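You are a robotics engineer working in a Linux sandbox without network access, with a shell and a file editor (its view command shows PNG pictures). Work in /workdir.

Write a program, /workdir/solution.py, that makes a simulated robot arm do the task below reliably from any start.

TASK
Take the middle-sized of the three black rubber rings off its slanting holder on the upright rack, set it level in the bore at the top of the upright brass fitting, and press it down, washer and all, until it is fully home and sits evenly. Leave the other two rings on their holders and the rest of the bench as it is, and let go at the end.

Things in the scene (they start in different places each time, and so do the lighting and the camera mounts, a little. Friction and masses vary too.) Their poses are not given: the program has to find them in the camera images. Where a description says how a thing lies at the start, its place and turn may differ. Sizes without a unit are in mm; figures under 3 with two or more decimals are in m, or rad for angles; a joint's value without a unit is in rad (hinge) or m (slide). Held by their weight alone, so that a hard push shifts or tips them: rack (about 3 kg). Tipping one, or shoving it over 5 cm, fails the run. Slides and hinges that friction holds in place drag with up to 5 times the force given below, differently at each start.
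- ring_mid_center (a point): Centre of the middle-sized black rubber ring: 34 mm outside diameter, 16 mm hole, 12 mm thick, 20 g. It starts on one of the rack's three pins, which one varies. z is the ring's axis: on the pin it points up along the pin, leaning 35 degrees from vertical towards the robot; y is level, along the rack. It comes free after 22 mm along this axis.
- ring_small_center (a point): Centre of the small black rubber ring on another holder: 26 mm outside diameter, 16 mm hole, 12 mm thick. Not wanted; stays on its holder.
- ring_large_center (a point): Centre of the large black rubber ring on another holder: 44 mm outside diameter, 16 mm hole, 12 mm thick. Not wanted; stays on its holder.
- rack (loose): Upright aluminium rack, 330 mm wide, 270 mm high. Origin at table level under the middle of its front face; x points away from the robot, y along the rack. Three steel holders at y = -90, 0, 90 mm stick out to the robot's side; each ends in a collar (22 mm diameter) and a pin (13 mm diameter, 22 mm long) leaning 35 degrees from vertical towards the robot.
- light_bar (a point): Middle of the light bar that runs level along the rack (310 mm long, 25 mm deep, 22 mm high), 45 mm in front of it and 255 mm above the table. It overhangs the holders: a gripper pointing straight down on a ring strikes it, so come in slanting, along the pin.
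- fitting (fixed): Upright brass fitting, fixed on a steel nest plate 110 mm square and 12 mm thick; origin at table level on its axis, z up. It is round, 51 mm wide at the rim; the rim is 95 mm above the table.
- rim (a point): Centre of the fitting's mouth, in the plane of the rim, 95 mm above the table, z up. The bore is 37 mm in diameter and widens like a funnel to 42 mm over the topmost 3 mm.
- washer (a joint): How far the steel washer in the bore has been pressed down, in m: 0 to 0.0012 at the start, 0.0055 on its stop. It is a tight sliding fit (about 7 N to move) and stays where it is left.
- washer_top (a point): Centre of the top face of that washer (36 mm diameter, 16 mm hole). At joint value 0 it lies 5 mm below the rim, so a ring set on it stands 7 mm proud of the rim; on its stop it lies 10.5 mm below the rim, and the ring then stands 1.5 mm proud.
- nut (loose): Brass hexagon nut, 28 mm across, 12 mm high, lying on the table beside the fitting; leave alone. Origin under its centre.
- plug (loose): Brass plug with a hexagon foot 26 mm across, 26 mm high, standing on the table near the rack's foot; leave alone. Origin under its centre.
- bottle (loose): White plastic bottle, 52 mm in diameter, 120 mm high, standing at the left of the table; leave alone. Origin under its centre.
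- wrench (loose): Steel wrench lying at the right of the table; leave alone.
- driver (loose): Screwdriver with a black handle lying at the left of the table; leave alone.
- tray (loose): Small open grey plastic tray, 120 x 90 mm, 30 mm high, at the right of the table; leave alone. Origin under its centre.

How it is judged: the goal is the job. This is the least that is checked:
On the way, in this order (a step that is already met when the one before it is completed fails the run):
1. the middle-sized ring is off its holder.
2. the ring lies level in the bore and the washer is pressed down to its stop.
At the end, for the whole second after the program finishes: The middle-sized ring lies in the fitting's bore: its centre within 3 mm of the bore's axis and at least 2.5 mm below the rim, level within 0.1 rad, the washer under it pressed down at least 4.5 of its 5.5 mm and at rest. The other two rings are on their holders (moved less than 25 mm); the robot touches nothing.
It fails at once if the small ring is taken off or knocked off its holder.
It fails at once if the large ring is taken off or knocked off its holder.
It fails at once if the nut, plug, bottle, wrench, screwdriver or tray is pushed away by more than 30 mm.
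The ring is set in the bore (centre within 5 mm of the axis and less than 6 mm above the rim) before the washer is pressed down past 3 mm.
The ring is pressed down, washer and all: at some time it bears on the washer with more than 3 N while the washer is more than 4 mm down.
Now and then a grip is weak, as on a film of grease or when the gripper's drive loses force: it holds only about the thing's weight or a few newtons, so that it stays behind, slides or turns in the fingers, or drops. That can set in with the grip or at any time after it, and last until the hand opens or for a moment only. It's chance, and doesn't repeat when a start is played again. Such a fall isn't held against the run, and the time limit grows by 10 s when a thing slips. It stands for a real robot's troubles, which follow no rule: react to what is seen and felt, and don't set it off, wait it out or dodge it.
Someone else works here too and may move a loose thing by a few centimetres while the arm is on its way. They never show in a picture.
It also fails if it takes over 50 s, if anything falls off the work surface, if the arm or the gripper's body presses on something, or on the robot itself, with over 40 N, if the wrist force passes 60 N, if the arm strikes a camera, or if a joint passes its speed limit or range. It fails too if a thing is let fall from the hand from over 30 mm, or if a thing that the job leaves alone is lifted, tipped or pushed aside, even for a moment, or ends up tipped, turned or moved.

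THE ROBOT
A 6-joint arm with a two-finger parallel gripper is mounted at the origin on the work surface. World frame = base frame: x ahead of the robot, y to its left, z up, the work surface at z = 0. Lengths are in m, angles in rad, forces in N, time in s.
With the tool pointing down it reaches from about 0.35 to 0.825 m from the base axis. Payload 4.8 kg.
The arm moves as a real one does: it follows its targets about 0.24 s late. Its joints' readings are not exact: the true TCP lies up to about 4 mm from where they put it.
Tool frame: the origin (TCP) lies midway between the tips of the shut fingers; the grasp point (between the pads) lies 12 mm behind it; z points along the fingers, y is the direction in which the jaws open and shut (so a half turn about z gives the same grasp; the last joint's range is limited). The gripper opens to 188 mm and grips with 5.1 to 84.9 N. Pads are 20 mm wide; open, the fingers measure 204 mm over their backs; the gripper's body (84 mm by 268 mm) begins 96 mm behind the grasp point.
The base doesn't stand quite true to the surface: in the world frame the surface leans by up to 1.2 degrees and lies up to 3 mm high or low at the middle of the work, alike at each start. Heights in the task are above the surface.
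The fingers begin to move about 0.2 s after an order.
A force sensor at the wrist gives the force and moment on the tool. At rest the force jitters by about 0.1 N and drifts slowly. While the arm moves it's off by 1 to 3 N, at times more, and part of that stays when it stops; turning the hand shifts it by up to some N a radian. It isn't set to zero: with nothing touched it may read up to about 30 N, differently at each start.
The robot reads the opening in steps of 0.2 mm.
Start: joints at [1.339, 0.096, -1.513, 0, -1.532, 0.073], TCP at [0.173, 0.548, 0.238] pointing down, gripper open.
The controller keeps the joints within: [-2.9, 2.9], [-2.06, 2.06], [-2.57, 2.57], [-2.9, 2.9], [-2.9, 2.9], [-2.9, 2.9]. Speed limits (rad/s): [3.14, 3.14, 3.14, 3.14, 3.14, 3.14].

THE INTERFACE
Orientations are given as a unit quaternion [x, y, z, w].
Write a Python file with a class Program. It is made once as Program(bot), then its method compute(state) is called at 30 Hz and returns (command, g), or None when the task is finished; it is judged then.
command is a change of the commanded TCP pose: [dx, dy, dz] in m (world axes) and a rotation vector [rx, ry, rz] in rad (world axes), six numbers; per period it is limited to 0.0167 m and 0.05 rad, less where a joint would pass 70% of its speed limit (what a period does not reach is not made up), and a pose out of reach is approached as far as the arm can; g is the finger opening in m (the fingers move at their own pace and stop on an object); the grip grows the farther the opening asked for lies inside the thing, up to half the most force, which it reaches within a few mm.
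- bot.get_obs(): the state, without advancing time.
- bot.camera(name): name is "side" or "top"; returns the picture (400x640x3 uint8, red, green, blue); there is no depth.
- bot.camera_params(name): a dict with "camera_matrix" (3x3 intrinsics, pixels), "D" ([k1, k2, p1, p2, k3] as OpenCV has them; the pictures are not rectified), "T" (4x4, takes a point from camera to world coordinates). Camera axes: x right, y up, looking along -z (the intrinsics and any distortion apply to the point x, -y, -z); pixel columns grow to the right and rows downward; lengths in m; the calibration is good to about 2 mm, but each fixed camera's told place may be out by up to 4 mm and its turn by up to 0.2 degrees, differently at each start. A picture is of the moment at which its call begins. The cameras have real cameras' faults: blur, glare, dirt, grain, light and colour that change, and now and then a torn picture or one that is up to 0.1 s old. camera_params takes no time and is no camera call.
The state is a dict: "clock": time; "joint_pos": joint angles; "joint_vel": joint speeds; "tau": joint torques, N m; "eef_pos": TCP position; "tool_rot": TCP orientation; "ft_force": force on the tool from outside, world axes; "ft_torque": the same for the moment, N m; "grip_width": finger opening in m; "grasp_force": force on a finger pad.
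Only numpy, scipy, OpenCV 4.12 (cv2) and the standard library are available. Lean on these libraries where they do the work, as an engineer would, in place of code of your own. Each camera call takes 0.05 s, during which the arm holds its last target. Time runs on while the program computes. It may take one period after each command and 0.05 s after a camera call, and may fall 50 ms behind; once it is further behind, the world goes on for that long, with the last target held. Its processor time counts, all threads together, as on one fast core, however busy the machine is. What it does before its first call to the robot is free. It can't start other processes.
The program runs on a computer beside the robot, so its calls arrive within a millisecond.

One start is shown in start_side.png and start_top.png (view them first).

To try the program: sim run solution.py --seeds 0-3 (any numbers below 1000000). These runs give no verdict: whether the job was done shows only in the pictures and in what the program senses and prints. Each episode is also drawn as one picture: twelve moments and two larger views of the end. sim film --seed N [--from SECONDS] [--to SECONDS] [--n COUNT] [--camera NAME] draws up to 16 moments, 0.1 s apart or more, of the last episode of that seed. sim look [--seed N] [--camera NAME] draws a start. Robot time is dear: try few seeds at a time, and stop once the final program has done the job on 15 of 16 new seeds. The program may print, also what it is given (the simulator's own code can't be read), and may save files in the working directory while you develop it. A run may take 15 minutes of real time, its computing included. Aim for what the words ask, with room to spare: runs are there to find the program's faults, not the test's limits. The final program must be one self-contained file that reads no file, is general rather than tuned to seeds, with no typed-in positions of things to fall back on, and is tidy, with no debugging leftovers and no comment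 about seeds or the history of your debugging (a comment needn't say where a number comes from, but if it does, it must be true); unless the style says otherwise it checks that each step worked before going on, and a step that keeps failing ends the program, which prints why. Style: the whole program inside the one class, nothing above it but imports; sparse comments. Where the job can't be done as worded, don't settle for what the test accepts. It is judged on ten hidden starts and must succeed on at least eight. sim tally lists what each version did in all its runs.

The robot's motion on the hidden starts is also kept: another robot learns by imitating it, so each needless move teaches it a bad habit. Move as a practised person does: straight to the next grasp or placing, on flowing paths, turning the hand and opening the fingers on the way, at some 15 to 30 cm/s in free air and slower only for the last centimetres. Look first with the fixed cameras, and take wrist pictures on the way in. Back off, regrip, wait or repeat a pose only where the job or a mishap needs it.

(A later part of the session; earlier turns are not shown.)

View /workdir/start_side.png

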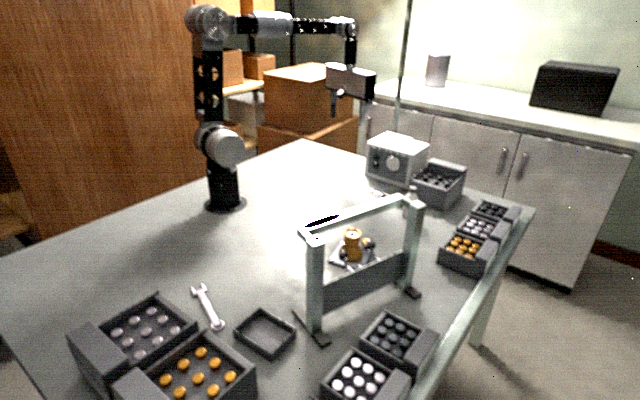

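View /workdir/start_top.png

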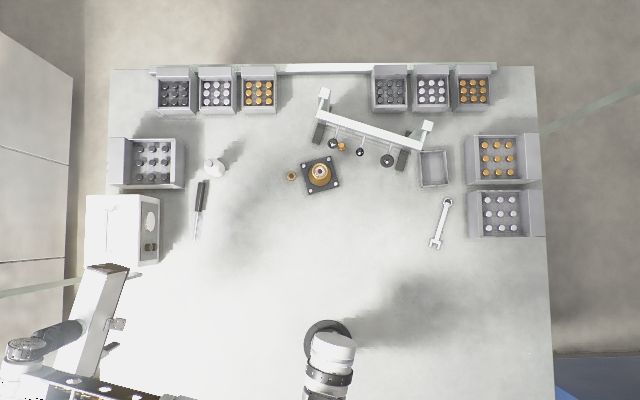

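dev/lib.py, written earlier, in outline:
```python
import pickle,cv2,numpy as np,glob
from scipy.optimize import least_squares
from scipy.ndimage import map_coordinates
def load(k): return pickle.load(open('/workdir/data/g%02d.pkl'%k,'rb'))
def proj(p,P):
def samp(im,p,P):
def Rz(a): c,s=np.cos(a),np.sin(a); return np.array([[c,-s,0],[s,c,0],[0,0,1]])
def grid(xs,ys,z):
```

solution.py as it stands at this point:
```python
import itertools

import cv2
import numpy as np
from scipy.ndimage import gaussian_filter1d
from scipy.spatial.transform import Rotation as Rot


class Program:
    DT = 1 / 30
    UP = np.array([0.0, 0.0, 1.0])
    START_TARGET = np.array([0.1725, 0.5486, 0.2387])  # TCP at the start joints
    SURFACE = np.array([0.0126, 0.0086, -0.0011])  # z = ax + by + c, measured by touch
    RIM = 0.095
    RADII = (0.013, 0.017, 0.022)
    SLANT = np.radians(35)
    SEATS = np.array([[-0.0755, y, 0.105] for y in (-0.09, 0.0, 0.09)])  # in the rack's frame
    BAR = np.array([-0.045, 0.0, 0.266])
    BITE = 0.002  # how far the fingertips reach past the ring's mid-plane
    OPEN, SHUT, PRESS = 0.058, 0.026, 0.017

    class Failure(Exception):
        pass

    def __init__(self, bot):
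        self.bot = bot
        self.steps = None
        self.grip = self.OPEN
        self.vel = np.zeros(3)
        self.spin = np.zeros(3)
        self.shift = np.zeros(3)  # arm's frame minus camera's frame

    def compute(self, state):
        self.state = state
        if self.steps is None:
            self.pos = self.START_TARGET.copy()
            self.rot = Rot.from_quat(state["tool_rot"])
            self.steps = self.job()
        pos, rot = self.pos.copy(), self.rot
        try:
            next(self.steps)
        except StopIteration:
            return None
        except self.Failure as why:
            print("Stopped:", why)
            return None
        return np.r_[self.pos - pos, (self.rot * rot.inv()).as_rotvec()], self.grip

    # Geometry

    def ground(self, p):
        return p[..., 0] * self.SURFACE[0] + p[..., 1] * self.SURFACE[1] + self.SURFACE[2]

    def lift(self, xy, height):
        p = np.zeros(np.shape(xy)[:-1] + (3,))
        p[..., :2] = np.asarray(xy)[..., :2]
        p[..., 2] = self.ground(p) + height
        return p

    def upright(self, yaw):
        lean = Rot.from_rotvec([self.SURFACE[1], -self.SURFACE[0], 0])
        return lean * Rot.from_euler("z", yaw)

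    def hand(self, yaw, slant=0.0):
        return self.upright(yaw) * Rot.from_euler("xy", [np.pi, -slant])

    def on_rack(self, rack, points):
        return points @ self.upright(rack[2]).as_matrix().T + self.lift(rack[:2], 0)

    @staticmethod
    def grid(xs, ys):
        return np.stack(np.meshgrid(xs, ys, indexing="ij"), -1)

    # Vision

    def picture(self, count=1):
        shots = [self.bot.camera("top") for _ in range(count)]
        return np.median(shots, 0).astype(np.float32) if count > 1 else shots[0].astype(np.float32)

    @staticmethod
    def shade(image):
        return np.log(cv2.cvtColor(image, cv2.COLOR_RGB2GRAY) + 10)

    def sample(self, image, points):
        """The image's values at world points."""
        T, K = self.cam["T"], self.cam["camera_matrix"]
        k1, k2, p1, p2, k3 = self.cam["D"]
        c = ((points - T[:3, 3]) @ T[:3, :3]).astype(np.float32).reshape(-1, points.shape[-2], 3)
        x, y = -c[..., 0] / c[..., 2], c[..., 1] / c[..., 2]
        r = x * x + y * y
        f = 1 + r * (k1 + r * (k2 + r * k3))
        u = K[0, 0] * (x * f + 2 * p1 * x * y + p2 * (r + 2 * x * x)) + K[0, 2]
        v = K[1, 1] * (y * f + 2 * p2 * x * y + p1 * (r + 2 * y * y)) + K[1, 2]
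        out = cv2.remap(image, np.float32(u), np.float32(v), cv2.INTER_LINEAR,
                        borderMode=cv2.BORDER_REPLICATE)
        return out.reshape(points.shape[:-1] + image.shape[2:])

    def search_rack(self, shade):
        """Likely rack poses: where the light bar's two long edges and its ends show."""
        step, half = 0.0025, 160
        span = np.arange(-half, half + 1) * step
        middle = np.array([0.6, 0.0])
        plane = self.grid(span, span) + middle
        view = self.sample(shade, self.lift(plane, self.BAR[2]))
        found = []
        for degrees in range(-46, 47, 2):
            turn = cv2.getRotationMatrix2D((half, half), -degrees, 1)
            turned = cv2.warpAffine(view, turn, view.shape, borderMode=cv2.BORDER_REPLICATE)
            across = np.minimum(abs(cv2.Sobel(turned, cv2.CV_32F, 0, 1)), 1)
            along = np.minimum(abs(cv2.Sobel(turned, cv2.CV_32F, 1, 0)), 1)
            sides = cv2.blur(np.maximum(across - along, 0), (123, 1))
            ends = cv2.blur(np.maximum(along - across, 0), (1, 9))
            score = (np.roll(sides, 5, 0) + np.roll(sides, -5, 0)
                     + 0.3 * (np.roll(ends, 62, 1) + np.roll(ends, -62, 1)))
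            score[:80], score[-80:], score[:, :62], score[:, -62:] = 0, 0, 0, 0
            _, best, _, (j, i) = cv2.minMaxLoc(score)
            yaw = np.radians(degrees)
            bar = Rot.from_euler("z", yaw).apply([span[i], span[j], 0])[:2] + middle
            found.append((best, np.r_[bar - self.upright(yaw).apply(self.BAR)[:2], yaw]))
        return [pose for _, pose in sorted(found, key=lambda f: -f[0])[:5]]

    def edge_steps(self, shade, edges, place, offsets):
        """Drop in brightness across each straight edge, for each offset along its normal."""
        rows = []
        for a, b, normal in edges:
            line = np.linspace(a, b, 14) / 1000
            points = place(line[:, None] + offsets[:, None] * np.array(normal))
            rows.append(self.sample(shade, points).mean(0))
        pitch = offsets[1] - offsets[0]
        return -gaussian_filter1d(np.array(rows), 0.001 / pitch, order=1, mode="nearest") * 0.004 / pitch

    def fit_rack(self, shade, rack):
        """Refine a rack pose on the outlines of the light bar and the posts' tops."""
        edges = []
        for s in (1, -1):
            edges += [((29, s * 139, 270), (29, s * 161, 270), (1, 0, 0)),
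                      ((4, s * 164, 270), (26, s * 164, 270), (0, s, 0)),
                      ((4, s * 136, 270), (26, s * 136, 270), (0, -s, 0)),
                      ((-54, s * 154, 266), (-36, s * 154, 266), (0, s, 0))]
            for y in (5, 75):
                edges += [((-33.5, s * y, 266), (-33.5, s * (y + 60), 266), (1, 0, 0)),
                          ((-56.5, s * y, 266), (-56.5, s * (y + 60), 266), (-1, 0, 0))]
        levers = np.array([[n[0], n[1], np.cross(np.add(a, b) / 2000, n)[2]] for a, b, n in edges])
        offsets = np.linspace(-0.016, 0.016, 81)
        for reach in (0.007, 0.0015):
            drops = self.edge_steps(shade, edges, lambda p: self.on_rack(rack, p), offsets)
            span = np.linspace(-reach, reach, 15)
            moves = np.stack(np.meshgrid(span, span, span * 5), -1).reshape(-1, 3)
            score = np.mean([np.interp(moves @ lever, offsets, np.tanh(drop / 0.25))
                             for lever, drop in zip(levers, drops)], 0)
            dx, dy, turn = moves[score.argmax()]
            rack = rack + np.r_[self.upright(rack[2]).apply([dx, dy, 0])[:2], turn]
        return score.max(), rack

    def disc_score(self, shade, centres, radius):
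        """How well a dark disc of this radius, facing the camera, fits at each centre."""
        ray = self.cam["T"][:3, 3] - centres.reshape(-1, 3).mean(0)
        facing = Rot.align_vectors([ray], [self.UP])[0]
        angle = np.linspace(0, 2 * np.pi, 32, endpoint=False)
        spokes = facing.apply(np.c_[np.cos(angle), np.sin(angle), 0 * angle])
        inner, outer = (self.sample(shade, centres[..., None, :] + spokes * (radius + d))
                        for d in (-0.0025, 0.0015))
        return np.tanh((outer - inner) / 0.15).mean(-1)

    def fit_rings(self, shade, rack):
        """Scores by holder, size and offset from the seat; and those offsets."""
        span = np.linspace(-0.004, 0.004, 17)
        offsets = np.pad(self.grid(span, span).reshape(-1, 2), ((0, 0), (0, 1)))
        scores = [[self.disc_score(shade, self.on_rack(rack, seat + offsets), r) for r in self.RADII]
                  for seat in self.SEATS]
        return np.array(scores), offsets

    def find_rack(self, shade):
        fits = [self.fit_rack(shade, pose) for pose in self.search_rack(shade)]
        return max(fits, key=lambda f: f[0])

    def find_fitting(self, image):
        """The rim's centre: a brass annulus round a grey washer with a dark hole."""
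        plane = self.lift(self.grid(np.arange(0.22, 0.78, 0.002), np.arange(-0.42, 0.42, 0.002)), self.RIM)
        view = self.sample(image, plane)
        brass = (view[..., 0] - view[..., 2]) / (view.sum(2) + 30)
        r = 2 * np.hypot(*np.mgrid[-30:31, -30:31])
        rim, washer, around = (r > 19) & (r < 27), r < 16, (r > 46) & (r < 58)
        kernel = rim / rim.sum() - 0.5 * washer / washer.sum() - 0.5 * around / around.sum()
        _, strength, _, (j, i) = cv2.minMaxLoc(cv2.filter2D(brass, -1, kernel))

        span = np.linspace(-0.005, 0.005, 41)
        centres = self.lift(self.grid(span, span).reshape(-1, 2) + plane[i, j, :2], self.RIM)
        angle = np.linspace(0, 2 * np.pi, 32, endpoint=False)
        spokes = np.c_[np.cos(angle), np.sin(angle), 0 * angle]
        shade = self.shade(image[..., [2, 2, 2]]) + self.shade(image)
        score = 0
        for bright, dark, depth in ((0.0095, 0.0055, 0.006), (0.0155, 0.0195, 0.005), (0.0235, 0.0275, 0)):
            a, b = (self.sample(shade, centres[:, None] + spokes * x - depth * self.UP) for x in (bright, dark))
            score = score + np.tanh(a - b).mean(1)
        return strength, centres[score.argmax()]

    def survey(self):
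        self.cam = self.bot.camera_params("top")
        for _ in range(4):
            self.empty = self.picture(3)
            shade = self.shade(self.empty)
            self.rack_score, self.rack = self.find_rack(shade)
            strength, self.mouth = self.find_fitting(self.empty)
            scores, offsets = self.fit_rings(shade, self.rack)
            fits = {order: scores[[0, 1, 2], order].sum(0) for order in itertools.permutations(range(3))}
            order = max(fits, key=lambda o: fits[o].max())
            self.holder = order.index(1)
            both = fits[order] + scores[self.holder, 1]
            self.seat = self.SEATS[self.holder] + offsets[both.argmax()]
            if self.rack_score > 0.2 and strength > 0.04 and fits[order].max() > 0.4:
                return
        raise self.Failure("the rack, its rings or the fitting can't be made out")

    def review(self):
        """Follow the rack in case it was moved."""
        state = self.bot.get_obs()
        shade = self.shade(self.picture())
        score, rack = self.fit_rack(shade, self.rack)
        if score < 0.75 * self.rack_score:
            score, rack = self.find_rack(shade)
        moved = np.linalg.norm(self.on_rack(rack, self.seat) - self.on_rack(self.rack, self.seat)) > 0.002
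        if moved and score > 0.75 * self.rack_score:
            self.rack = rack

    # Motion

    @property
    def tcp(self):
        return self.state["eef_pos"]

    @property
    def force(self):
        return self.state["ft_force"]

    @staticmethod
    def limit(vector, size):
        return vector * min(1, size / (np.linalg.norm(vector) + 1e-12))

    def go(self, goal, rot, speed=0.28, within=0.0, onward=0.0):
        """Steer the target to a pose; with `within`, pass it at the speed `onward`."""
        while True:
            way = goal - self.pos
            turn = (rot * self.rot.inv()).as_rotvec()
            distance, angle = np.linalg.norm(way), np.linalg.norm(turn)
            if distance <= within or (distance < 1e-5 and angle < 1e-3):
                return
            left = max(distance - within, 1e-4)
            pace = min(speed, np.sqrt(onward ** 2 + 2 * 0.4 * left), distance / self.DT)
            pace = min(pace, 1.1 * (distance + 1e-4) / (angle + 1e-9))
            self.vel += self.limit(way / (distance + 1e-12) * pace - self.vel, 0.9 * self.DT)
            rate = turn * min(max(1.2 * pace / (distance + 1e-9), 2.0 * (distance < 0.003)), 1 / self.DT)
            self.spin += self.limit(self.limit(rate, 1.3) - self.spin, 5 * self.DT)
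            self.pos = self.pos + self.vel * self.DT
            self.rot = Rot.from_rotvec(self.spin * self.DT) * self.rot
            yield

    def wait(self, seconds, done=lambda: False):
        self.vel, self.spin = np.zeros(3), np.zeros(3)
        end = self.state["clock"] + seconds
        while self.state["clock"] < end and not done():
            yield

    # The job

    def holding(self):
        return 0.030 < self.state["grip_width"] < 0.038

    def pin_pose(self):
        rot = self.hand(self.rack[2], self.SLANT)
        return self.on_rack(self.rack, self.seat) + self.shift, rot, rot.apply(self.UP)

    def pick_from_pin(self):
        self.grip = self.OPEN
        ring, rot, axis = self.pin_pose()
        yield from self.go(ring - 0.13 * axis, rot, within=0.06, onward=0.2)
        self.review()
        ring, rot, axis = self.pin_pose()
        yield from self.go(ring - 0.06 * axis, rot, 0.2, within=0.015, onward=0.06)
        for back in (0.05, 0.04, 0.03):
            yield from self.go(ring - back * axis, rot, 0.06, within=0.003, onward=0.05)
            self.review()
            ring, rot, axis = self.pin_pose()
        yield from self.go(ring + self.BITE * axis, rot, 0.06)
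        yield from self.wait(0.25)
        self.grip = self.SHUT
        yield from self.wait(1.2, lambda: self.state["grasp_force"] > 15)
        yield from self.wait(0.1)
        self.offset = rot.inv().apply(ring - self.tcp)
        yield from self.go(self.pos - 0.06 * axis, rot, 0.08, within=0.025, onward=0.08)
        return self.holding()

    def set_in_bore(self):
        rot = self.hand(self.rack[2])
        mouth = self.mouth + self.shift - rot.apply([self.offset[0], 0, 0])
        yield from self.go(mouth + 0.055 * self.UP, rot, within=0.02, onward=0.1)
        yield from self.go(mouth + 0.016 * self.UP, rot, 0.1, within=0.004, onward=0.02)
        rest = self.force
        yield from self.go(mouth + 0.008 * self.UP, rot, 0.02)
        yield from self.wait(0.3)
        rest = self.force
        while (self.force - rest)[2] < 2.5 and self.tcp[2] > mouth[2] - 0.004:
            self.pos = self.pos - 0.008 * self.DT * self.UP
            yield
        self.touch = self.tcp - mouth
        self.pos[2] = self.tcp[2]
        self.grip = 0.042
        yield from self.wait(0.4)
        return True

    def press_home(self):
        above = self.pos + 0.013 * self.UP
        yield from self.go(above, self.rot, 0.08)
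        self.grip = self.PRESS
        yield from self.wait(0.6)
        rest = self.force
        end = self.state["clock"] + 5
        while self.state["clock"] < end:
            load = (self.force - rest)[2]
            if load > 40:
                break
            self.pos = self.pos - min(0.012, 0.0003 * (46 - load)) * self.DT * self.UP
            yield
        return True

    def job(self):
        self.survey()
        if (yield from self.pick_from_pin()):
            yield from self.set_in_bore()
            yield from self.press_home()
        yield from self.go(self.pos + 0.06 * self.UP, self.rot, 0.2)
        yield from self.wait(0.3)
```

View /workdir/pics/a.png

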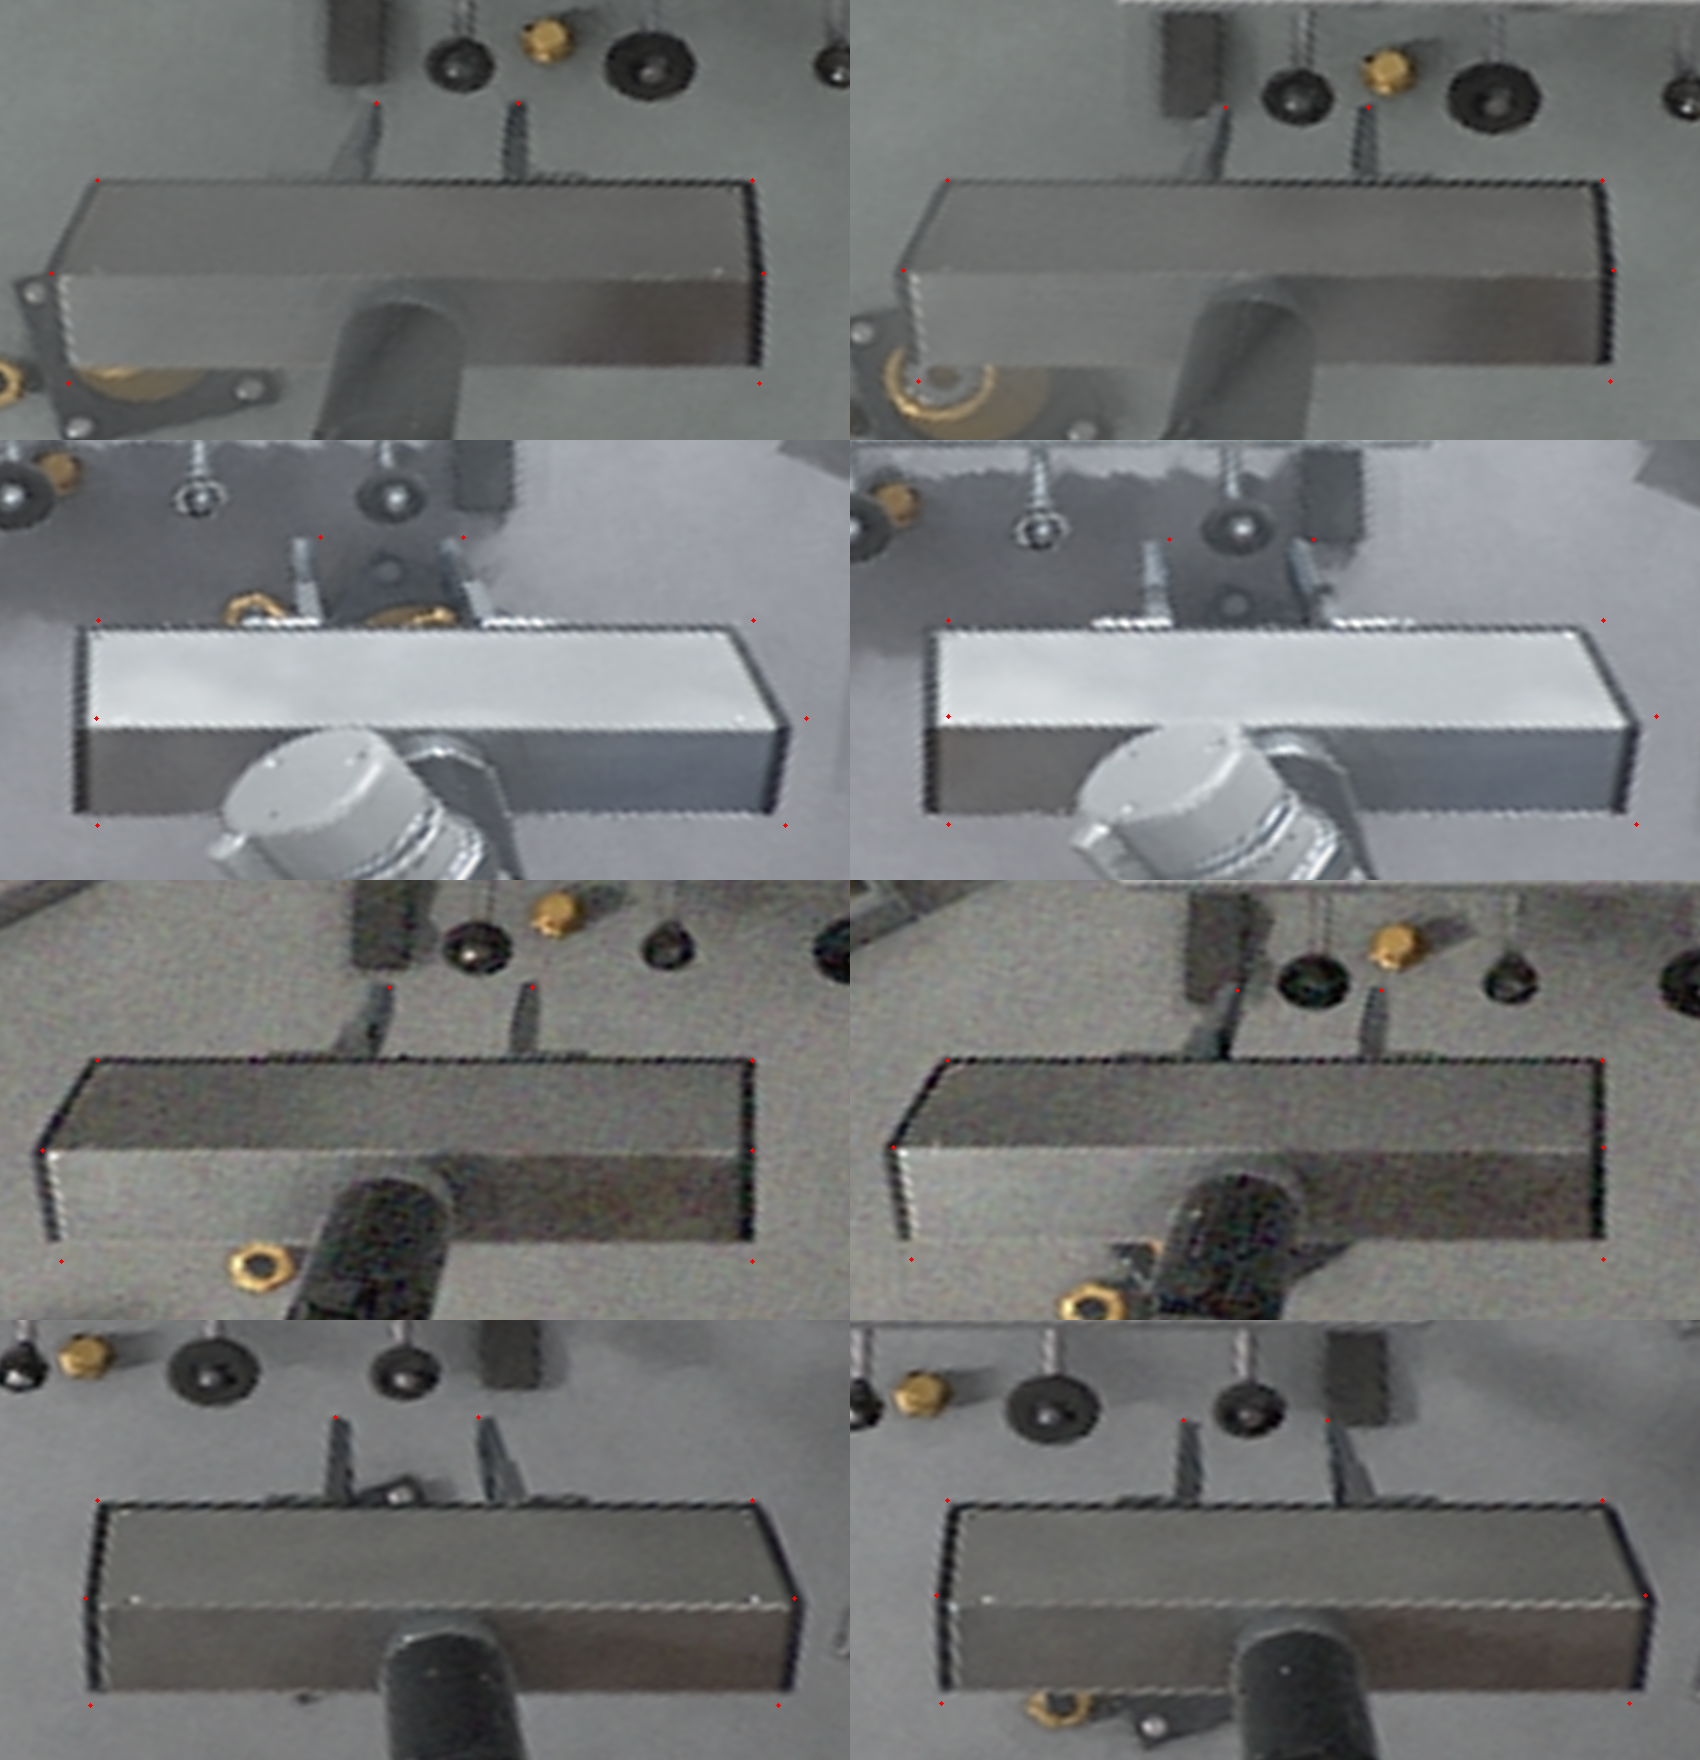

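```bash
cd /workdir; cat > dev/h2.py <<'E'
from lib import *
import sys; sys.path.insert(0,'/workdir')
from solution import Program
from scipy.spatial.transform import Rotation as Rot
from scipy.ndimage import gaussian_filter1d as gf
np.set_printoptions(precision=2,suppress=True,linewidth=170)
off=np.linspace(-.02,.02,161)
def prof(p,sh,st,a,b,n,o=0):
    R=Rot.from_quat(st['tool_rot']);L=st['eef_pos']+R.apply(np.linspace(a,b,24)/1e3)+o
    return p.sample(sh,L[:,None]+off[:,None]*n).mean(0)
def ridge(r):
    r=gf(r,2,mode='nearest');return np.minimum(np.roll(r,14),np.roll(r,-14))-r+.5*(.5*(np.roll(r,14)+np.roll(r,-14))-r)
def pk(s): s=s.copy();s[:28]=-9;s[-28:]=-9;return off[s.argmax()]*1e3,s.max()
for n in sys.argv[1:]:
    d=pickle.load(open('data/r%s.pkl'%n,'rb'));p=Program(None);p.cam=d['cam'];print(n,d['notes'],d['rack'])
    for st,im in d['pics'][1:]:
        sh=p.shade(im.astype(np.float32));R=Rot.from_quat(st['tool_rot']);y=R.apply([0,1,0]);x=np.cross(y,[0,0,-1])
        r=[pk(ridge(prof(p,sh,st,(30,s*70,-130),(30,s*122,-130),x))) for s in(1,-1)]
        r+=[pk(abs(gf(prof(p,sh,st,(X,s*60,-222),(X,s*122,-222),x),4,order=1))*16) for X in(30,-21) for s in(1,-1)]
        o=x*np.mean([r[0][0],r[1][0]])/1e3
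        r+=[pk(ridge(prof(p,sh,st,a,b,y,o))) for s in(1,-1) for a,b in(((30,s*130,-137),(30,s*130,-215)),((26,s*130,-222),(-17,s*130,-222)))]
        r=np.array(r);print(' ',r[:,0],r[:,1])
E
python3 dev/h2.py 08332 02456 00621 07602
```

```text
08332 {'face': np.float64(-0.010170570003654397), 'ring': array([ 0.59, -0.02,  0.11])} [ 0.62 -0.13 -0.44]
  [-0.25  0.   -2.    0.75  2.   -2.75  0.5  -0.25 -1.   -1.  ] [0.35 0.29 0.33 0.13 0.42 0.06 0.68 0.63 0.17 0.36]
  [-1.75 -1.25 -3.   -0.75  0.25 -1.   -1.25 -1.5  -1.75 -2.  ] [0.55 0.1  0.24 0.1  0.41 0.17 0.91 0.76 0.21 0.16]
  [-1.75 -1.5  -3.25 -1.    0.25 -0.75 -1.25 -1.75 -2.   -1.75] [0.59 0.11 0.2  0.12 0.39 0.17 0.91 0.76 0.2  0.15]
  [-1.75 -1.5  -3.25 -1.    0.   -0.75 -1.25 -1.5  -2.   -2.25] [0.56 0.13 0.26 0.11 0.36 0.16 0.91 0.78 0.2  0.19]
  [-2.   -1.5  -3.25 -1.25  0.   -1.   -1.25 -1.5  -1.75 -2.25] [0.61 0.14 0.22 0.09 0.35 0.14 0.89 0.8  0.2  0.16]
02456 {'face': np.float64(-0.01652634509425888), 'ring': array([ 0.58, -0.02,  0.11])} [0.6  0.09 0.49]
  [-1.   -2.5  -4.75 -4.    0.   13.   -6.   -6.   -5.   -3.75] [0.19 0.31 0.48 0.59 0.29 0.06 0.19 0.71 0.39 0.6 ]
  [-3.5  -3.25 -5.5  -4.5  -1.25 -2.75 -7.25 -8.   -7.75 -6.5 ] [0.44 0.18 0.56 0.72 0.47 0.18 0.47 0.64 0.6  0.66]
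  [-3.75 -3.   -5.75 -4.5  -1.5  -3.   -7.5  -8.   -8.   -6.5 ] [0.44 0.14 0.58 0.71 0.47 0.2  0.48 0.63 0.55 0.62]
  [-3.75 -3.   -5.75 -4.5  -1.5  -2.75 -7.25 -8.   -8.25 -6.75] [0.44 0.1  0.57 0.69 0.46 0.19 0.47 0.63 0.51 0.65]
  [-3.75 -3.   -5.75 -4.75 -1.5  -3.25 -7.5  -8.   -8.25 -6.75] [0.42 0.1  0.57 0.71 0.45 0.16 0.48 0.65 0.47 0.64]
00621 {'face': np.float64(-0.011262353137536173), 'ring': array([0.63, 0.02, 0.11])} [ 0.65 -0.1  -0.54]
  [ 0.5   1.25 -1.75  1.75  2.5   3.75  0.75 -0.25 -1.25 -1.5 ] [0.66 0.41 0.46 0.24 0.47 0.16 0.71 0.41 0.75 0.45]
  [-0.5  -0.5  -2.5   0.25  1.25  2.25 -1.25 -1.75 -2.   -2.5 ] [0.69 0.57 0.35 0.48 0.43 0.07 1.04 0.86 0.86 0.73]
  [-0.5  -0.75 -2.25  0.25  1.25  2.5  -1.25 -1.75 -2.   -2.75] [0.63 0.6  0.36 0.48 0.46 0.07 1.19 0.78 0.96 0.74]
  [-0.5  -0.75 -2.5   0.25  1.5   2.75 -1.   -1.5  -2.   -2.5 ] [0.6  0.6  0.32 0.48 0.45 0.06 1.06 0.88 0.96 0.75]
  [-0.5  -0.5  -2.5   0.25  1.25  2.75 -1.25 -1.5  -1.75 -2.5 ] [0.66 0.69 0.34 0.5  0.42 0.07 0.96 1.09 1.09 0.75]
07602 {'face': np.float64(-0.009755041416145444), 'ring': array([ 0.53, -0.11,  0.11])} [ 0.63 -0.04 -0.26]
  [-2.25 -2.5  -4.75 -3.75 -0.5   0.    3.    3.    2.5   3.5 ] [0.69 0.78 0.4  0.22 0.43 0.29 0.84 0.6  0.81 0.54]
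  [-3.25 -3.   -5.25 -4.5  -1.   -0.75  2.    2.    1.5   1.5 ] [0.71 0.87 0.44 0.22 0.44 0.31 0.85 0.65 1.21 0.93]
  [-3.25 -3.   -5.25 -4.75 -1.25 -0.5   2.25  2.    1.5   1.5 ] [0.69 0.8  0.44 0.22 0.47 0.28 0.89 0.64 1.2  0.97]
  [-3.5  -3.25 -5.5  -4.75 -1.25 -0.25  2.25  2.    1.5   1.5 ] [0.67 0.8  0.43 0.22 0.47 0.22 0.84 0.66 1.19 0.99]
  [-3.5  -3.25 -5.5  -5.   -1.5   0.    2.25  2.    1.5   1.5 ] [0.71 0.78 0.44 0.21 0.5  0.21 0.86 0.64 1.19 0.97]
```

```bash
cd /workdir; python3 - <<'E'
s=open('solution.py').read()
head=s[:s.index('    def survey(self):')]
head=head.replace('''import Rotation as Rot
''','''import Rotation as Rot, Slerp
''')
head=head.replace('''    RIM = 0.095
''','''    CAMERA_RISE = 0.0035  # the arm reads heights this much above the world's
    RIM = 0.095
''')
head=head.replace("[-0.0755, y, 0.105]","[-0.0765, y, 0.110]")
head=head.replace('''    OPEN, SHUT, PRESS = 0.058, 0.026, 0.017

    class Failure(Exception):
        pass
''','''    OPEN, LOOSE, SHUT, PRESS = 0.058, 0.046, 0.024, 0.017
    # Light bar, posts with their panel, holders with their rings: corners in the rack's frame.
    RACK_BOXES = np.array([[[-58, -165, 244], [30, 165, 270]],
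                           [[0, -165, 0], [30, 165, 270]],
                           [[-98, -112, 70], [0, 112, 128]]]) / 1000

    class Mishap(Exception):
        """A step went wrong; the job can be taken up again."""

    class Failure(Exception):
        """The job can't go on."""
''')
head=head.replace('''        self.shift = np.zeros(3)  # arm's frame minus camera's frame
''','''        self.shift = np.zeros(3)  # where the arm puts a point minus where the camera does
        self.laden = False
        self.guard = None
        body = self.grid(np.linspace(-42, 42, 5), np.linspace(-134, 134, 15), np.linspace(-222, -108, 6))
        fingers = self.grid([-10, 10], [-31, 31], np.linspace(-108, 0, 8))
        wrist = self.grid([-30, 30], [-30, 30], [-250, -280, -310, -340])
        self.hull = np.vstack([part.reshape(-1, 3) for part in (body, fingers, wrist)]) / 1000
''')
head=head.replace('''    def grid(xs, ys):
        return np.stack(np.meshgrid(xs, ys, indexing="ij"), -1)
''','''    def grid(*spans):
        return np.stack(np.meshgrid(*spans, indexing="ij"), -1)

    @staticmethod
    def spokes(count=32):
        angle = np.linspace(0, 2 * np.pi, count, endpoint=False)
        return np.c_[np.cos(angle), np.sin(angle), 0 * angle]

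    def clearance(self, places, rots, low=False):
        """The hand's least distance from the rack; if `low`, also from holders and fitting."""
        points = np.reshape(places, (-1, 1, 3)) - self.shift + self.hull @ rots.inv().as_matrix()
        points = points.reshape(-1, 3)
        local = (points - self.lift(self.rack[:2], 0)) @ self.upright(self.rack[2]).as_matrix()
        gaps = [np.linalg.norm(local - np.clip(local, a, b), axis=1).min()
                for a, b in self.RACK_BOXES[:3 if low else 2]]
        if low:
            d = points - self.mouth
            beside = np.hypot(d[:, 0], d[:, 1]) - np.interp(d[:, 2], [-0.07, -0.04], [0.038, 0.026])
            gaps.append(np.maximum(beside, d[:, 2]).min())
        return min(gaps)

    def route(self, goal, rot):
        """Poses that lead to the goal, bowed away from the rack if need be; and their clearance."""
        turn = Slerp([0, 1], Rot.concatenate([self.rot, rot]))
        away = self.upright(self.rack[2]).apply([-1, 0, 0])
        share = np.linspace(0.1, 1, 10)
        best = (-1, None)
        for bow in (0, 0.04, 0.08, 0.12):
            path = self.pos + np.outer(share, goal - self.pos) + np.outer(np.sin(np.pi * share) * bow, away)
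            gap = self.clearance(path, turn(share))
            if gap > best[0] + 0.002:
                best = (gap, [(path[i], turn(share[i])) for i in (2, 4, 6)] if bow else [])
            if gap > 0.025:
                break
        return best
''')
head=head.replace('''        angle = np.linspace(0, 2 * np.pi, 32, endpoint=False)
        spokes = facing.apply(np.c_[np.cos(angle), np.sin(angle), 0 * angle])
''','''        spokes = facing.apply(self.spokes())
''')
head=head.replace('''        angle = np.linspace(0, 2 * np.pi, 32, endpoint=False)
        spokes = np.c_[np.cos(angle), np.sin(angle), 0 * angle]
''','''        spokes = self.spokes()
''')
head=head.replace('''        view = self.sample(image, plane)
        brass = (view[..., 0] - view[..., 2]) / (view.sum(2) + 30)
''','''        brass = self.brass(self.sample(image, plane))
''')
head=head.replace('''    def sample(self, image, points):''','''    @staticmethod
    def brass(image):
        return (image[..., 0] - image[..., 2]) / (image.sum(-1) + 30)

    def sample(self, image, points):''')
head=head.replace("np.stack(np.meshgrid(span, span, span * 5), -1)","self.grid(span, span, span * 5)")
tail='''    def survey(self):
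        self.cam = self.bot.camera_params("top")
        self.cam["T"] = np.array(self.cam["T"], float)
        self.cam["T"][2, 3] += self.CAMERA_RISE
        for _ in range(4):
            self.first = self.picture(3)
            shade = self.shade(self.first)
            self.rack_score, self.rack = self.find_rack(shade)
            strength, self.mouth = self.find_fitting(self.first)
            scores, offsets = self.fit_rings(shade, self.rack)
            fits = {order: scores[[0, 1, 2], order].sum(0) for order in itertools.permutations(range(3))}
            order = max(fits, key=lambda o: fits[o].max())
            self.holder = order.index(1)
            prior = (np.linalg.norm(offsets, axis=1) / 0.008) ** 2
            best = (fits[order] + scores[self.holder, 1] - prior).argmax()
            self.seat = self.SEATS[self.holder] + offsets[best]
            self.ring_score = scores[self.holder, 1, best]
            if self.rack_score > 0.4 and strength > 0.04 and fits[order].max() > 0.7:
                return
        raise self.Failure("the rack, its rings or the fitting can't be made out")

    def follow_rack(self, shade):
        """Take up the rack's new pose if it was moved; returns how far the ring's seat went."""
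        score, rack = self.fit_rack(shade, self.rack)
        if score < 0.8 * self.rack_score:
            score, rack = self.find_rack(shade)
        moved = np.linalg.norm(self.on_rack(rack, self.seat) - self.on_rack(self.rack, self.seat))
        if moved < 0.002 or score < 0.7 * self.rack_score:
            return 0.0
        self.rack = rack
        return moved

    def sight_hand(self, shade, state):
        """The camera's offset from the arm, from the edges of the slanting gripper's body."""
        rot = Rot.from_quat(state["tool_rot"])
        side = rot.apply([0, 1, 0])
        ahead = np.cross(self.UP, side)
        offsets = np.linspace(-0.018, 0.018, 145)

        def profile(a, b, direction, start=0):
            line = state["eef_pos"] + start + rot.apply(np.linspace(a, b, 24) / 1000)
            row = self.sample(shade, line[:, None] + offsets[:, None] * direction).mean(0)
            return gaussian_filter1d(row, 2, mode="nearest")

        def dark_line(row):
            left, right = np.roll(row, 14) - row, np.roll(row, -14) - row
            return np.tanh(np.minimum(left, right) + (left + right) / 4)

        def peak(scores):
            score = np.sum(scores, 0)[16:-16]
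            return offsets[16 + score.argmax()], score.max()

        lines = [dark_line(profile((30, s * 70, -130), (30, s * 122, -130), ahead)) for s in (1, -1)]
        steps = [0.5 * np.tanh(12 * abs(np.gradient(profile((x, s * 60, -222), (x, s * 122, -222), ahead))))
                 for x in (28.7, -19.5) for s in (1, -1)]
        dx, x_score = peak(lines + steps)
        caps = (((30, -137), (30, -215)), ((26, -222), (-17, -222)))
        dy, y_score = peak([dark_line(profile((a[0], y, a[1]), (b[0], y, b[1]), side, dx * ahead))
                            for a, b in caps for y in (130, -130)])
        return -(dx * ahead + dy * side) if min(x_score, y_score) > 0.35 else None

    def find_loose_ring(self):
        """Where a dark ring shows that was not there at first, in the mouth or on the bench."""
        image = self.picture(3)
        shade = self.shade(image)
        self.follow_rack(shade)
        change = shade - self.shade(self.first)
        circles = np.array([0.010, 0.0135, 0.022, 0.026])[:, None, None] * self.spokes(16)

        def ring_score(centres):
            values = self.sample(change, centres[:, None] + circles.reshape(-1, 3))
            ring, around = values[:, :32], values[:, 32:]
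            level = np.median(around, 1, keepdims=True)
            darker = np.tanh((level - ring) / 0.25).mean(1)
            return darker - np.tanh(abs(around - level) / 0.5).mean(1)

        span = np.linspace(-0.012, 0.012, 25)
        near = self.grid(span, span).reshape(-1, 2)
        centres = self.lift(near + self.mouth[:2], self.RIM + 0.004)
        score = ring_score(centres)
        if score.max() > 0.45:
            return centres[score.argmax()], image

        plane = self.lift(self.grid(np.arange(0.2, 0.8, 0.003), np.arange(-0.45, 0.45, 0.003)), 0.008)
        r = 3 * np.hypot(*np.mgrid[-9:10, -9:10])
        ring, around = (r > 8) & (r < 16), (r > 20) & (r < 27)
        blob = cv2.filter2D(self.sample(change, plane), -1, around / around.sum() - ring / ring.sum())
        peaks = np.argwhere((blob == cv2.dilate(blob, np.ones((9, 9)))) & (blob > 0.04))
        hung = self.on_rack(self.rack, np.delete(self.SEATS, self.holder, 0))
        eye = self.cam["T"][:3, 3]
        hung = eye + (hung - eye) * ((eye[2] - 0.012) / (eye[2] - hung[:, 2:]))
        best = (0.25, None)
        for i, j in sorted(peaks, key=lambda p: -blob[tuple(p)])[:30]:
            on_plate = np.linalg.norm((plane[i, j] - self.mouth)[:2]) < 0.064
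            centres = self.lift(near * 0.6 + plane[i, j, :2], 0.018 if on_plate else 0.006)
            score = ring_score(centres)
            centre = centres[score.argmax()]
            colour = self.brass(self.sample(image, centre + circles[:2])).mean()
            if score.max() > best[0] and colour < 0.08 and np.linalg.norm(hung - centre, axis=1).min() > 0.02:
                best = (score.max(), centre)
        return best[1], image

    def still_on_pin(self):
        shade = self.shade(self.picture(3))
        self.follow_rack(shade)
        span = np.linspace(-0.003, 0.003, 7)
        centres = self.on_rack(self.rack, self.seat + self.grid(span, span, [0]).reshape(-1, 3))
        return self.disc_score(shade, centres, self.RADII[1]).max() > 0.6 * self.ring_score

    # Motion

    @property
    def tcp(self):
        return self.state["eef_pos"]

    @property
    def force(self):
        return self.state["ft_force"]

    @staticmethod
    def limit(vector, size):
        return vector * min(1, size / (np.linalg.norm(vector) + 1e-12))

    def holding(self):
        return 0.0285 < self.state["grip_width"] < 0.038

    def tick(self):
        yield
        if self.laden and not self.holding():
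            raise self.Mishap("the ring slipped from the fingers")
        if self.guard is not None and np.linalg.norm(self.force - self.guard[0]) > self.guard[1]:
            raise self.Mishap("the hand ran into something")

    def go(self, goal, rot, speed=0.28, within=0.0, onward=0.0):
        """Steer the target to a pose; with `within`, pass it at the speed `onward`."""
        while True:
            way = goal - self.pos
            turn = (rot * self.rot.inv()).as_rotvec()
            distance, angle = np.linalg.norm(way), np.linalg.norm(turn)
            if distance < within or (distance < 1e-4 and angle < 2e-3):
                return
            left = max(distance - within, 1e-4)
            pace = min(speed, np.sqrt(onward ** 2 + 2 * 0.4 * left), distance / self.DT)
            pace = min(pace, 1.1 * (distance + 1e-4) / (angle + 1e-9))
            self.vel += self.limit(way / (distance + 1e-12) * pace - self.vel, 0.9 * self.DT)
            rate = turn * min(max(1.2 * pace / (distance + 1e-9), 6.0 * (distance < 0.003)), 1 / self.DT)
            self.spin += self.limit(self.limit(rate, 1.3) - self.spin, 5 * self.DT)
            self.pos = self.pos + self.vel * self.DT
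            self.rot = Rot.from_rotvec(self.spin * self.DT) * self.rot
            yield from self.tick()

    def travel(self, goal, rot, within, onward):
        for place, turned in self.route(goal, rot)[1]:
            yield from self.go(place, turned, within=0.03, onward=0.25)
        yield from self.go(goal, rot, within=within, onward=onward)

    def wait(self, seconds, done=lambda: False):
        self.vel, self.spin = np.zeros(3), np.zeros(3)
        end = self.state["clock"] + seconds
        while self.state["clock"] < end and not done():
            yield from self.tick()

    def sink(self, speed, rest):
        """One period's move straight down, giving way sideways."""
        push = (self.force - rest)[:2]
        give = push - self.limit(push, 1.5)
        self.vel = np.r_[self.limit(0.002 * give, 0.006), -speed]
        self.pos = self.pos + self.vel * self.DT
        yield from self.tick()

    def touch_down(self, expected, lowest):
        """Come down, slowly from the height expected, until something bears; tells if it did."""
        readings, felt = [self.force], 0
        while felt < 2:
            if self.tcp[2] < lowest:
                return False
            rest = np.median(readings[-12:], 0)
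            felt = felt + 1 if (self.force - rest)[2] > 2.5 else 0
            readings += [] if felt else [self.force]
            yield from self.sink(np.clip(2.5 * (self.pos[2] - expected), 0.009, 0.05), rest)
        self.rest = rest
        return True

    # The job

    def pin_pose(self):
        rot = self.hand(self.rack[2], self.SLANT)
        return self.on_rack(self.rack, self.seat) + self.shift, rot, rot.apply(self.UP)

    def close_on_ring(self):
        for _ in range(2):
            self.grip = self.SHUT
            yield from self.wait(0.9, lambda: self.state["grasp_force"] > 20)
            yield from self.wait(0.06)
            if not self.holding():
                raise self.Mishap("the fingers did not close on the ring")
            if self.state["grasp_force"] > 15:
                self.laden = True
                return
            self.grip = self.LOOSE
            yield from self.wait(0.8, lambda: self.state["grip_width"] > 0.04)
        raise self.Mishap("the grip stays weak")

    def approach_pin(self):
        """Come in along the pin, sighting the rack and the hand on the way."""
        ring, rot, axis = self.pin_pose()
        if np.linalg.norm(self.pos - ring) > 0.13:
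            yield from self.travel(ring - 0.13 * axis, rot, 0.06, 0.2)
            self.follow_rack(self.shade(self.picture()))
        sightings, looks = [], 0
        for _ in range(12):
            ring, rot, axis = self.pin_pose()
            if looks == 0:
                yield from self.go(ring - 0.058 * axis, rot, 0.2, within=0.012, onward=0.07)
            else:
                yield from self.go(ring - max(0.06 - 0.011 * looks, 0.03) * axis, rot, 0.07, 0.002, 0.06)
            state = self.bot.get_obs()
            shade = self.shade(self.picture())
            seen = self.sight_hand(shade, state)
            if seen is not None:
                sightings.append(seen)
                self.shift = np.median(sightings, 0)
            looks = 0 if self.follow_rack(shade) > 0.006 else looks + 1
            agree = sum(np.linalg.norm(s - self.shift) < 0.0012 for s in sightings)
            if looks >= 3 and agree >= 2:
                return
            yield from self.tick()
        raise self.Mishap("the hand can't be made out in the picture")

    def pick_from_pin(self):
        self.grip = self.OPEN
        yield from self.approach_pin()
        ring, rot, axis = self.pin_pose()
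        goal = ring + self.BITE * axis
        self.guard = (self.force, 9)
        yield from self.go(ring - 0.022 * axis, rot, 0.06, 0.003, 0.06)
        yield from self.go(goal, rot, 0.06)
        yield from self.wait(0.5, lambda: np.linalg.norm(self.tcp - goal) < 0.003)
        self.guard = None
        yield from self.close_on_ring()
        self.slant, self.yaw = 0.0, self.rack[2]
        self.off_centre = rot.inv().apply(ring - self.tcp)[0]
        self.guard = (self.force, 16)
        yield from self.go(self.pos - 0.06 * axis, rot, 0.09, within=0.022, onward=0.09)
        self.guard = None

    def pick_up(self, ring, image):
        """Take the ring from where it lies, with the hand turned and tilted clear of things."""
        in_mouth = ring[2] - self.ground(ring) > 0.05
        ring = ring + self.shift
        options = []
        for slant, turn in itertools.product(np.radians([0, 15, 25, 35]), np.radians(range(-90, 91, 15))):
            rot = self.hand(self.rack[2] + turn, slant)
            path = ring - np.outer(np.linspace(0, 0.15, 6), rot.apply(self.UP))
            gap = self.clearance(path, rot, low=not in_mouth)
            pads = ring - self.shift + rot.apply(self.grid([-13, 0, 13], [-36, -28, 28, 36], [0]).reshape(-1, 3) / 1000)
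            crowded = not in_mouth and self.brass(self.sample(image, pads)).max() > 0.1
            options.append((min(gap, 0.015) - 0.006 * (crowded + slant + 0.3 * abs(turn)), gap, slant, turn))
        _, gap, self.slant, turn = max(options)
        if gap < 0.003:
            raise self.Failure("the ring lies where the hand can't reach it")
        self.yaw, self.off_centre = self.rack[2] + turn, 0.0
        rot = self.hand(self.yaw, self.slant)
        axis = rot.apply(self.UP)
        self.grip = self.LOOSE if in_mouth else 0.05
        clear = (self.ground(ring) + 0.17 - ring[2]) / -axis[2]
        yield from self.travel(ring - clear * axis, rot, 0.02, 0.12)
        self.guard = (self.force, 12)
        yield from self.go(ring + 0.02 * self.UP, rot, 0.15, 0.003, 0.04)
        self.guard = None
        yield from self.touch_down(ring[2] + 0.004, ring[2] - 0.024)
        self.pos[2] = self.tcp[2] + (0.001 if in_mouth else 0.0035)
        yield from self.wait(0.2)
        yield from self.close_on_ring()
        yield from self.go(self.pos + 0.02 * self.UP, rot, 0.1, 0.008, 0.1)
        yield from self.go(ring - clear * axis, rot, 0.2, 0.02, 0.15)

    def reach_mouth(self):
        """Bring the hand over the bore, turned as little as the rack allows."""
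        mouth = self.mouth + self.shift
        over = mouth + 0.055 * self.UP
        best = (-1, None)
        for turn in sorted(np.radians(range(-90, 91, 15)), key=abs):
            rot = self.hand(self.yaw + turn, self.slant)
            gap = min(self.route(over, rot)[0], self.clearance(mouth, rot))
            if gap > best[0] + 0.002:
                best = (gap, turn)
            if gap > 0.025:
                break
        rot = self.hand(self.yaw + best[1], self.slant)
        aim = mouth - rot.apply([self.off_centre, 0, 0])
        yield from self.travel(aim + 0.055 * self.UP, rot, 0.02, 0.12)
        yield from self.go(aim + 0.02 * self.UP, rot, 0.12, 0.0025, 0.05)
        self.pos[:2] = aim[:2]
        self.rot = rot

    def set_in_bore(self):
        yield from self.reach_mouth()
        level = self.mouth[2] + 0.01 * np.sin(self.slant)
        yield from self.touch_down(level + 0.002, level - 0.003)
        end = self.state["clock"] + 1.0
        while self.tcp[2] > level + 0.002 and self.state["clock"] < end:
            yield from self.sink(0.0015 * (5 - (self.force - self.rest)[2]), self.rest)
        self.laden = False
        self.pos[2] = self.tcp[2]
        self.grip = self.LOOSE
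        yield from self.wait(0.8, lambda: self.state["grip_width"] > 0.039)
        above = self.mouth + self.shift
        above[2] = max(above[2] + 0.014, self.tcp[2] + 0.012)
        self.yaw = self.rot.as_euler("xyz")[2]
        self.slant = self.off_centre = 0.0
        yield from self.go(above, self.hand(self.yaw), 0.06)
        yield from self.wait(0.5, lambda: self.tcp[2] > above[2] - 0.007)

    def press_home(self):
        """Press with a fingertip on each side of the ring until the washer meets its stop."""
        rim = self.mouth[2]
        self.grip = self.PRESS
        yield from self.wait(1.0, lambda: self.state["grip_width"] < 0.03)
        if not (yield from self.touch_down(rim + 0.008, rim)):
            raise self.Mishap("there is no ring in the bore")
        drag, end = 0.0, self.state["clock"] + 6
        while self.state["clock"] < end:
            load, proud = (self.force - self.rest)[2], self.tcp[2] - rim
            if proud > 0.0095 and load > 12:
                raise self.Mishap("the ring lies askew in the mouth")
            if proud > 0.003:
                drag = load
            elif load > min(drag + 12, 45):
                return
            if proud < -0.001:
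                raise self.Mishap("the fingers missed the ring")
            yield from self.sink(min(0.012, 0.0004 * (48 - load)), self.rest)
        raise self.Mishap("the ring won't go home")

    def withdraw(self, distance):
        axis = self.rot.apply(self.UP)
        yield from self.go(self.pos - 0.02 * axis, self.rot, 0.07, 0.006, 0.07)
        yield from self.go(self.tcp - distance * axis, self.rot, 0.2)

    def recover(self):
        """Clear the view and find the ring: None if it is on its pin, else its place and a picture."""
        self.laden, self.guard = False, None
        yield from self.wait(0.05)
        if self.holding() or np.linalg.norm(self.tcp - self.pin_pose()[0]) < 0.02:
            self.grip = self.OPEN
            yield from self.wait(0.8, lambda: self.state["grip_width"] > 0.04)
        height = self.tcp[2] - self.ground(self.tcp)
        if height < 0.14:
            yield from self.withdraw((0.155 - height) / -self.rot.apply(self.UP)[2])
        self.grip = self.OPEN
        if np.linalg.norm(self.tcp - self.pin_pose()[0]) < 0.13:
            yield from self.wait(0.3)
            if self.still_on_pin():
                return None
        bearing = np.arctan2(self.tcp[1], self.tcp[0])
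        for aside in (max(bearing + 0.6, 0.7), 1.25):
            place = np.array([0.45 * np.cos(aside), 0.45 * np.sin(aside), 0.25])
            yield from self.travel(place, self.hand(aside / 2), 0.0, 0.0)
            yield from self.wait(0.3)
            ring, image = self.find_loose_ring()
            if self.still_on_pin():
                return None
            if ring is not None:
                return ring, image
        raise self.Failure("the ring is nowhere to be seen")

    def job(self):
        self.survey()
        loose, trouble = None, None
        for _ in range(5):
            try:
                if loose is None:
                    yield from self.pick_from_pin()
                    yield from self.set_in_bore()
                elif "slipped" in trouble and np.linalg.norm((loose[0] - self.mouth)[:2]) < 0.003:
                    self.grip, self.slant, self.off_centre = self.PRESS, 0.0, 0.0
                    yield from self.reach_mouth()
                else:
                    yield from self.pick_up(*loose)
                    yield from self.set_in_bore()
                yield from self.press_home()
                yield from self.withdraw(0.06)
                yield from self.wait(0.2)
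                return
            except self.Mishap as mishap:
                trouble = str(mishap)
                print("Mishap:", trouble)
            loose = yield from self.recover()
        raise self.Failure("too many tries; at last " + trouble)
'''
open('solution.py','w').write(head+tail)
E
cat > dev/probe.py <<'E'
    def close_on_ring(s):
        yield from s.wait(.4); f=s.force; p=s.tcp
        yield from super().close_on_ring(); yield from s.wait(.3)
        print('shift',np.round(s.rot.inv().apply(s.shift)*1e3,1),'grasp move',np.round(s.rot.inv().apply(s.tcp-p)*1e3,1),np.round(s.rot.inv().apply(s.force-f),1),s.state['grip_width'],'seat',np.round((s.seat-s.SEATS[s.holder])*1e3,1))
    def approach_pin(s):
        yield from super().approach_pin()
        ring, rot, axis = s.pin_pose(); s.grip=.024
        yield from s.go(ring - .012 * axis, rot, 0.06)
        yield from s.wait(.5); f=s.force
        while -(s.force-f)@axis<1.2 and (s.tcp-ring)@axis<.003:
            s.pos=s.pos+axis*.006*s.DT; yield
        print('face',np.round(rot.inv().apply(s.tcp-ring)*1e3,1))
        yield from s.go(ring - .02 * axis, rot, 0.06); s.grip=s.OPEN
        yield from s.wait(.4)
    def touch_down(s,a,b):
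        r=yield from super().touch_down(a,b)
        print('touch',np.round(s.rot.inv().apply(s.tcp-s.mouth-s.shift)*1e3,1))
        if s.laden:
            s.pos[2]=s.tcp[2]+.0008; c=s.pos.copy(); res=[]
            for d in ([1,0,0],[-1,0,0],[0,1,0],[0,-1,0]):
                yield from s.wait(.5); f=s.force; w=s.rot.apply(d)
                while -(s.force-f)@w<1.5 and np.linalg.norm(s.pos-c)<.008:
                    s.pos=s.pos+w*.005*s.DT; yield
                res.append(s.rot.inv().apply(s.tcp-s.mouth-s.shift)[np.argmax(np.abs(d))]*1e3); s.pos=c.copy()
            print('walls',np.round(res,1),'centre',np.round([sum(res[:2])/2,sum(res[2:])/2],1),'offc',round(s.off_centre*1e3,1))
            yield from s.wait(.4)
        return r
E
python3 dev/off.py | cut -c1-150; cat solution.py dev/wrap.py dev/probe.py > dev/t.py; sim run dev/t.py --seeds 1-5 | grep -v drawn
```

```text
seed 1: ran (22.18 s, 0.43 s of it while the program computed)
  peaks (forces smoothed over 0.04 s; joint_speed as a share of its limit): {'wrist_N': 29.96, 'joint_speed': 0.33}
  printed:
    face [-0.1  0.2 -5.5]
    shift [2.7 7.  1.9] grasp move [ 1.9  1.9 -0.8] [0.1 0.2 0.3] 0.032283 seat [-2.   2.5  0. ]
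    touch [-0.3  0.2 -1.4]
    walls [-0.6 -0.7  0.8  1.8] centre [-0.6  1.3] offc -0.2
    touch [ 0.8  0.5 -7.9]
    log 02456
seed 2: ran (22.26 s, 0.47 s of it while the program computed)
  peaks (forces smoothed over 0.04 s; joint_speed as a share of its limit): {'wrist_N': 28.39, 'joint_speed': 0.37}
  printed:
    face [-0.9  0.6 -7.5]
    shift [ 0.   2.2 -0. ] grasp move [-0.  -0.   0.1] [ 0.3 -0.1  0.3] 0.032494 seat [0.5 0.  0. ]
    touch [0.2 0.1 0.5]
    walls [0.2 0.2 0.2 0.1] centre [0.2 0.1] offc -0.0
    touch [ 0.2 -0.3 -5.6]
    log 00621
seed 3: ran (21.41 s, 0.42 s of it while the program computed)
  peaks (forces smoothed over 0.04 s; joint_speed as a share of its limit): {'wrist_N': 25.73, 'joint_speed': 0.37}
  printed:
    face [-0.1  0.1 -7.3]
    shift [ 2.4 -2.   1.8] grasp move [ 0.2 -0.  -0. ] [-0.2  0.3  0.1] 0.032494 seat [ 0.  -0.5  0. ]
    touch [0.1 0.2 0.5]
    walls [0.1 0.1 0.3 0.2] centre [0.1 0.3] offc 0.1
    touch [ 0.3 -0.1 -5.7]
    log 07602
seed 4: ran (22.89 s, 0.31 s of it while the program computed)
  peaks (forces smoothed over 0.04 s; joint_speed as a share of its limit): {'wrist_N': 29.31, 'joint_speed': 0.29}
  printed:
    face [-0.1  0.1 -7. ]
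    shift [ 6.3 -1.3  4.5] grasp move [ 0.1 -0.8  0.1] [ 0.1  0.2 -0.3] 0.032494 seat [ 0. -1.  0.]
    touch [-0.   0.1  0.3]
    walls [ 0.  -0.1  0.1  0.1] centre [-0.   0.1] offc 0.1
    touch [ 0.3 -0.4 -6.2]
    log 18847
seed 5: ran (22.57 s, 0.05 s of it while the program computed)
  peaks (forces smoothed over 0.04 s; joint_speed as a share of its limit): {'wrist_N': 29.09, 'joint_speed': 0.55}
  printed:
    face [-0. -0. -6.]
    shift [ 2.4 -0.6  1.7] grasp move [ 0.  -0.   0.1] [ 0.1 -0.2 -0.2] 0.032283 seat [-0.5 -1.   0. ]
    touch [0.7 0.4 0.4]
    walls [0.8 0.7 0.5 0.4] centre [0.7 0.4] offc -0.4
    touch [ 0.2  0.3 -6.3]
    log 03773
5 run
Traceback (most recent call last):
  File "/workdir/dev/off.py", line 13, in <module>
    sc,off=p.fit_rings(p.shade(p.empty),p.rack)
                               ^^^^^^^
AttributeError: 'Program' object has no attribute 'empty'
```

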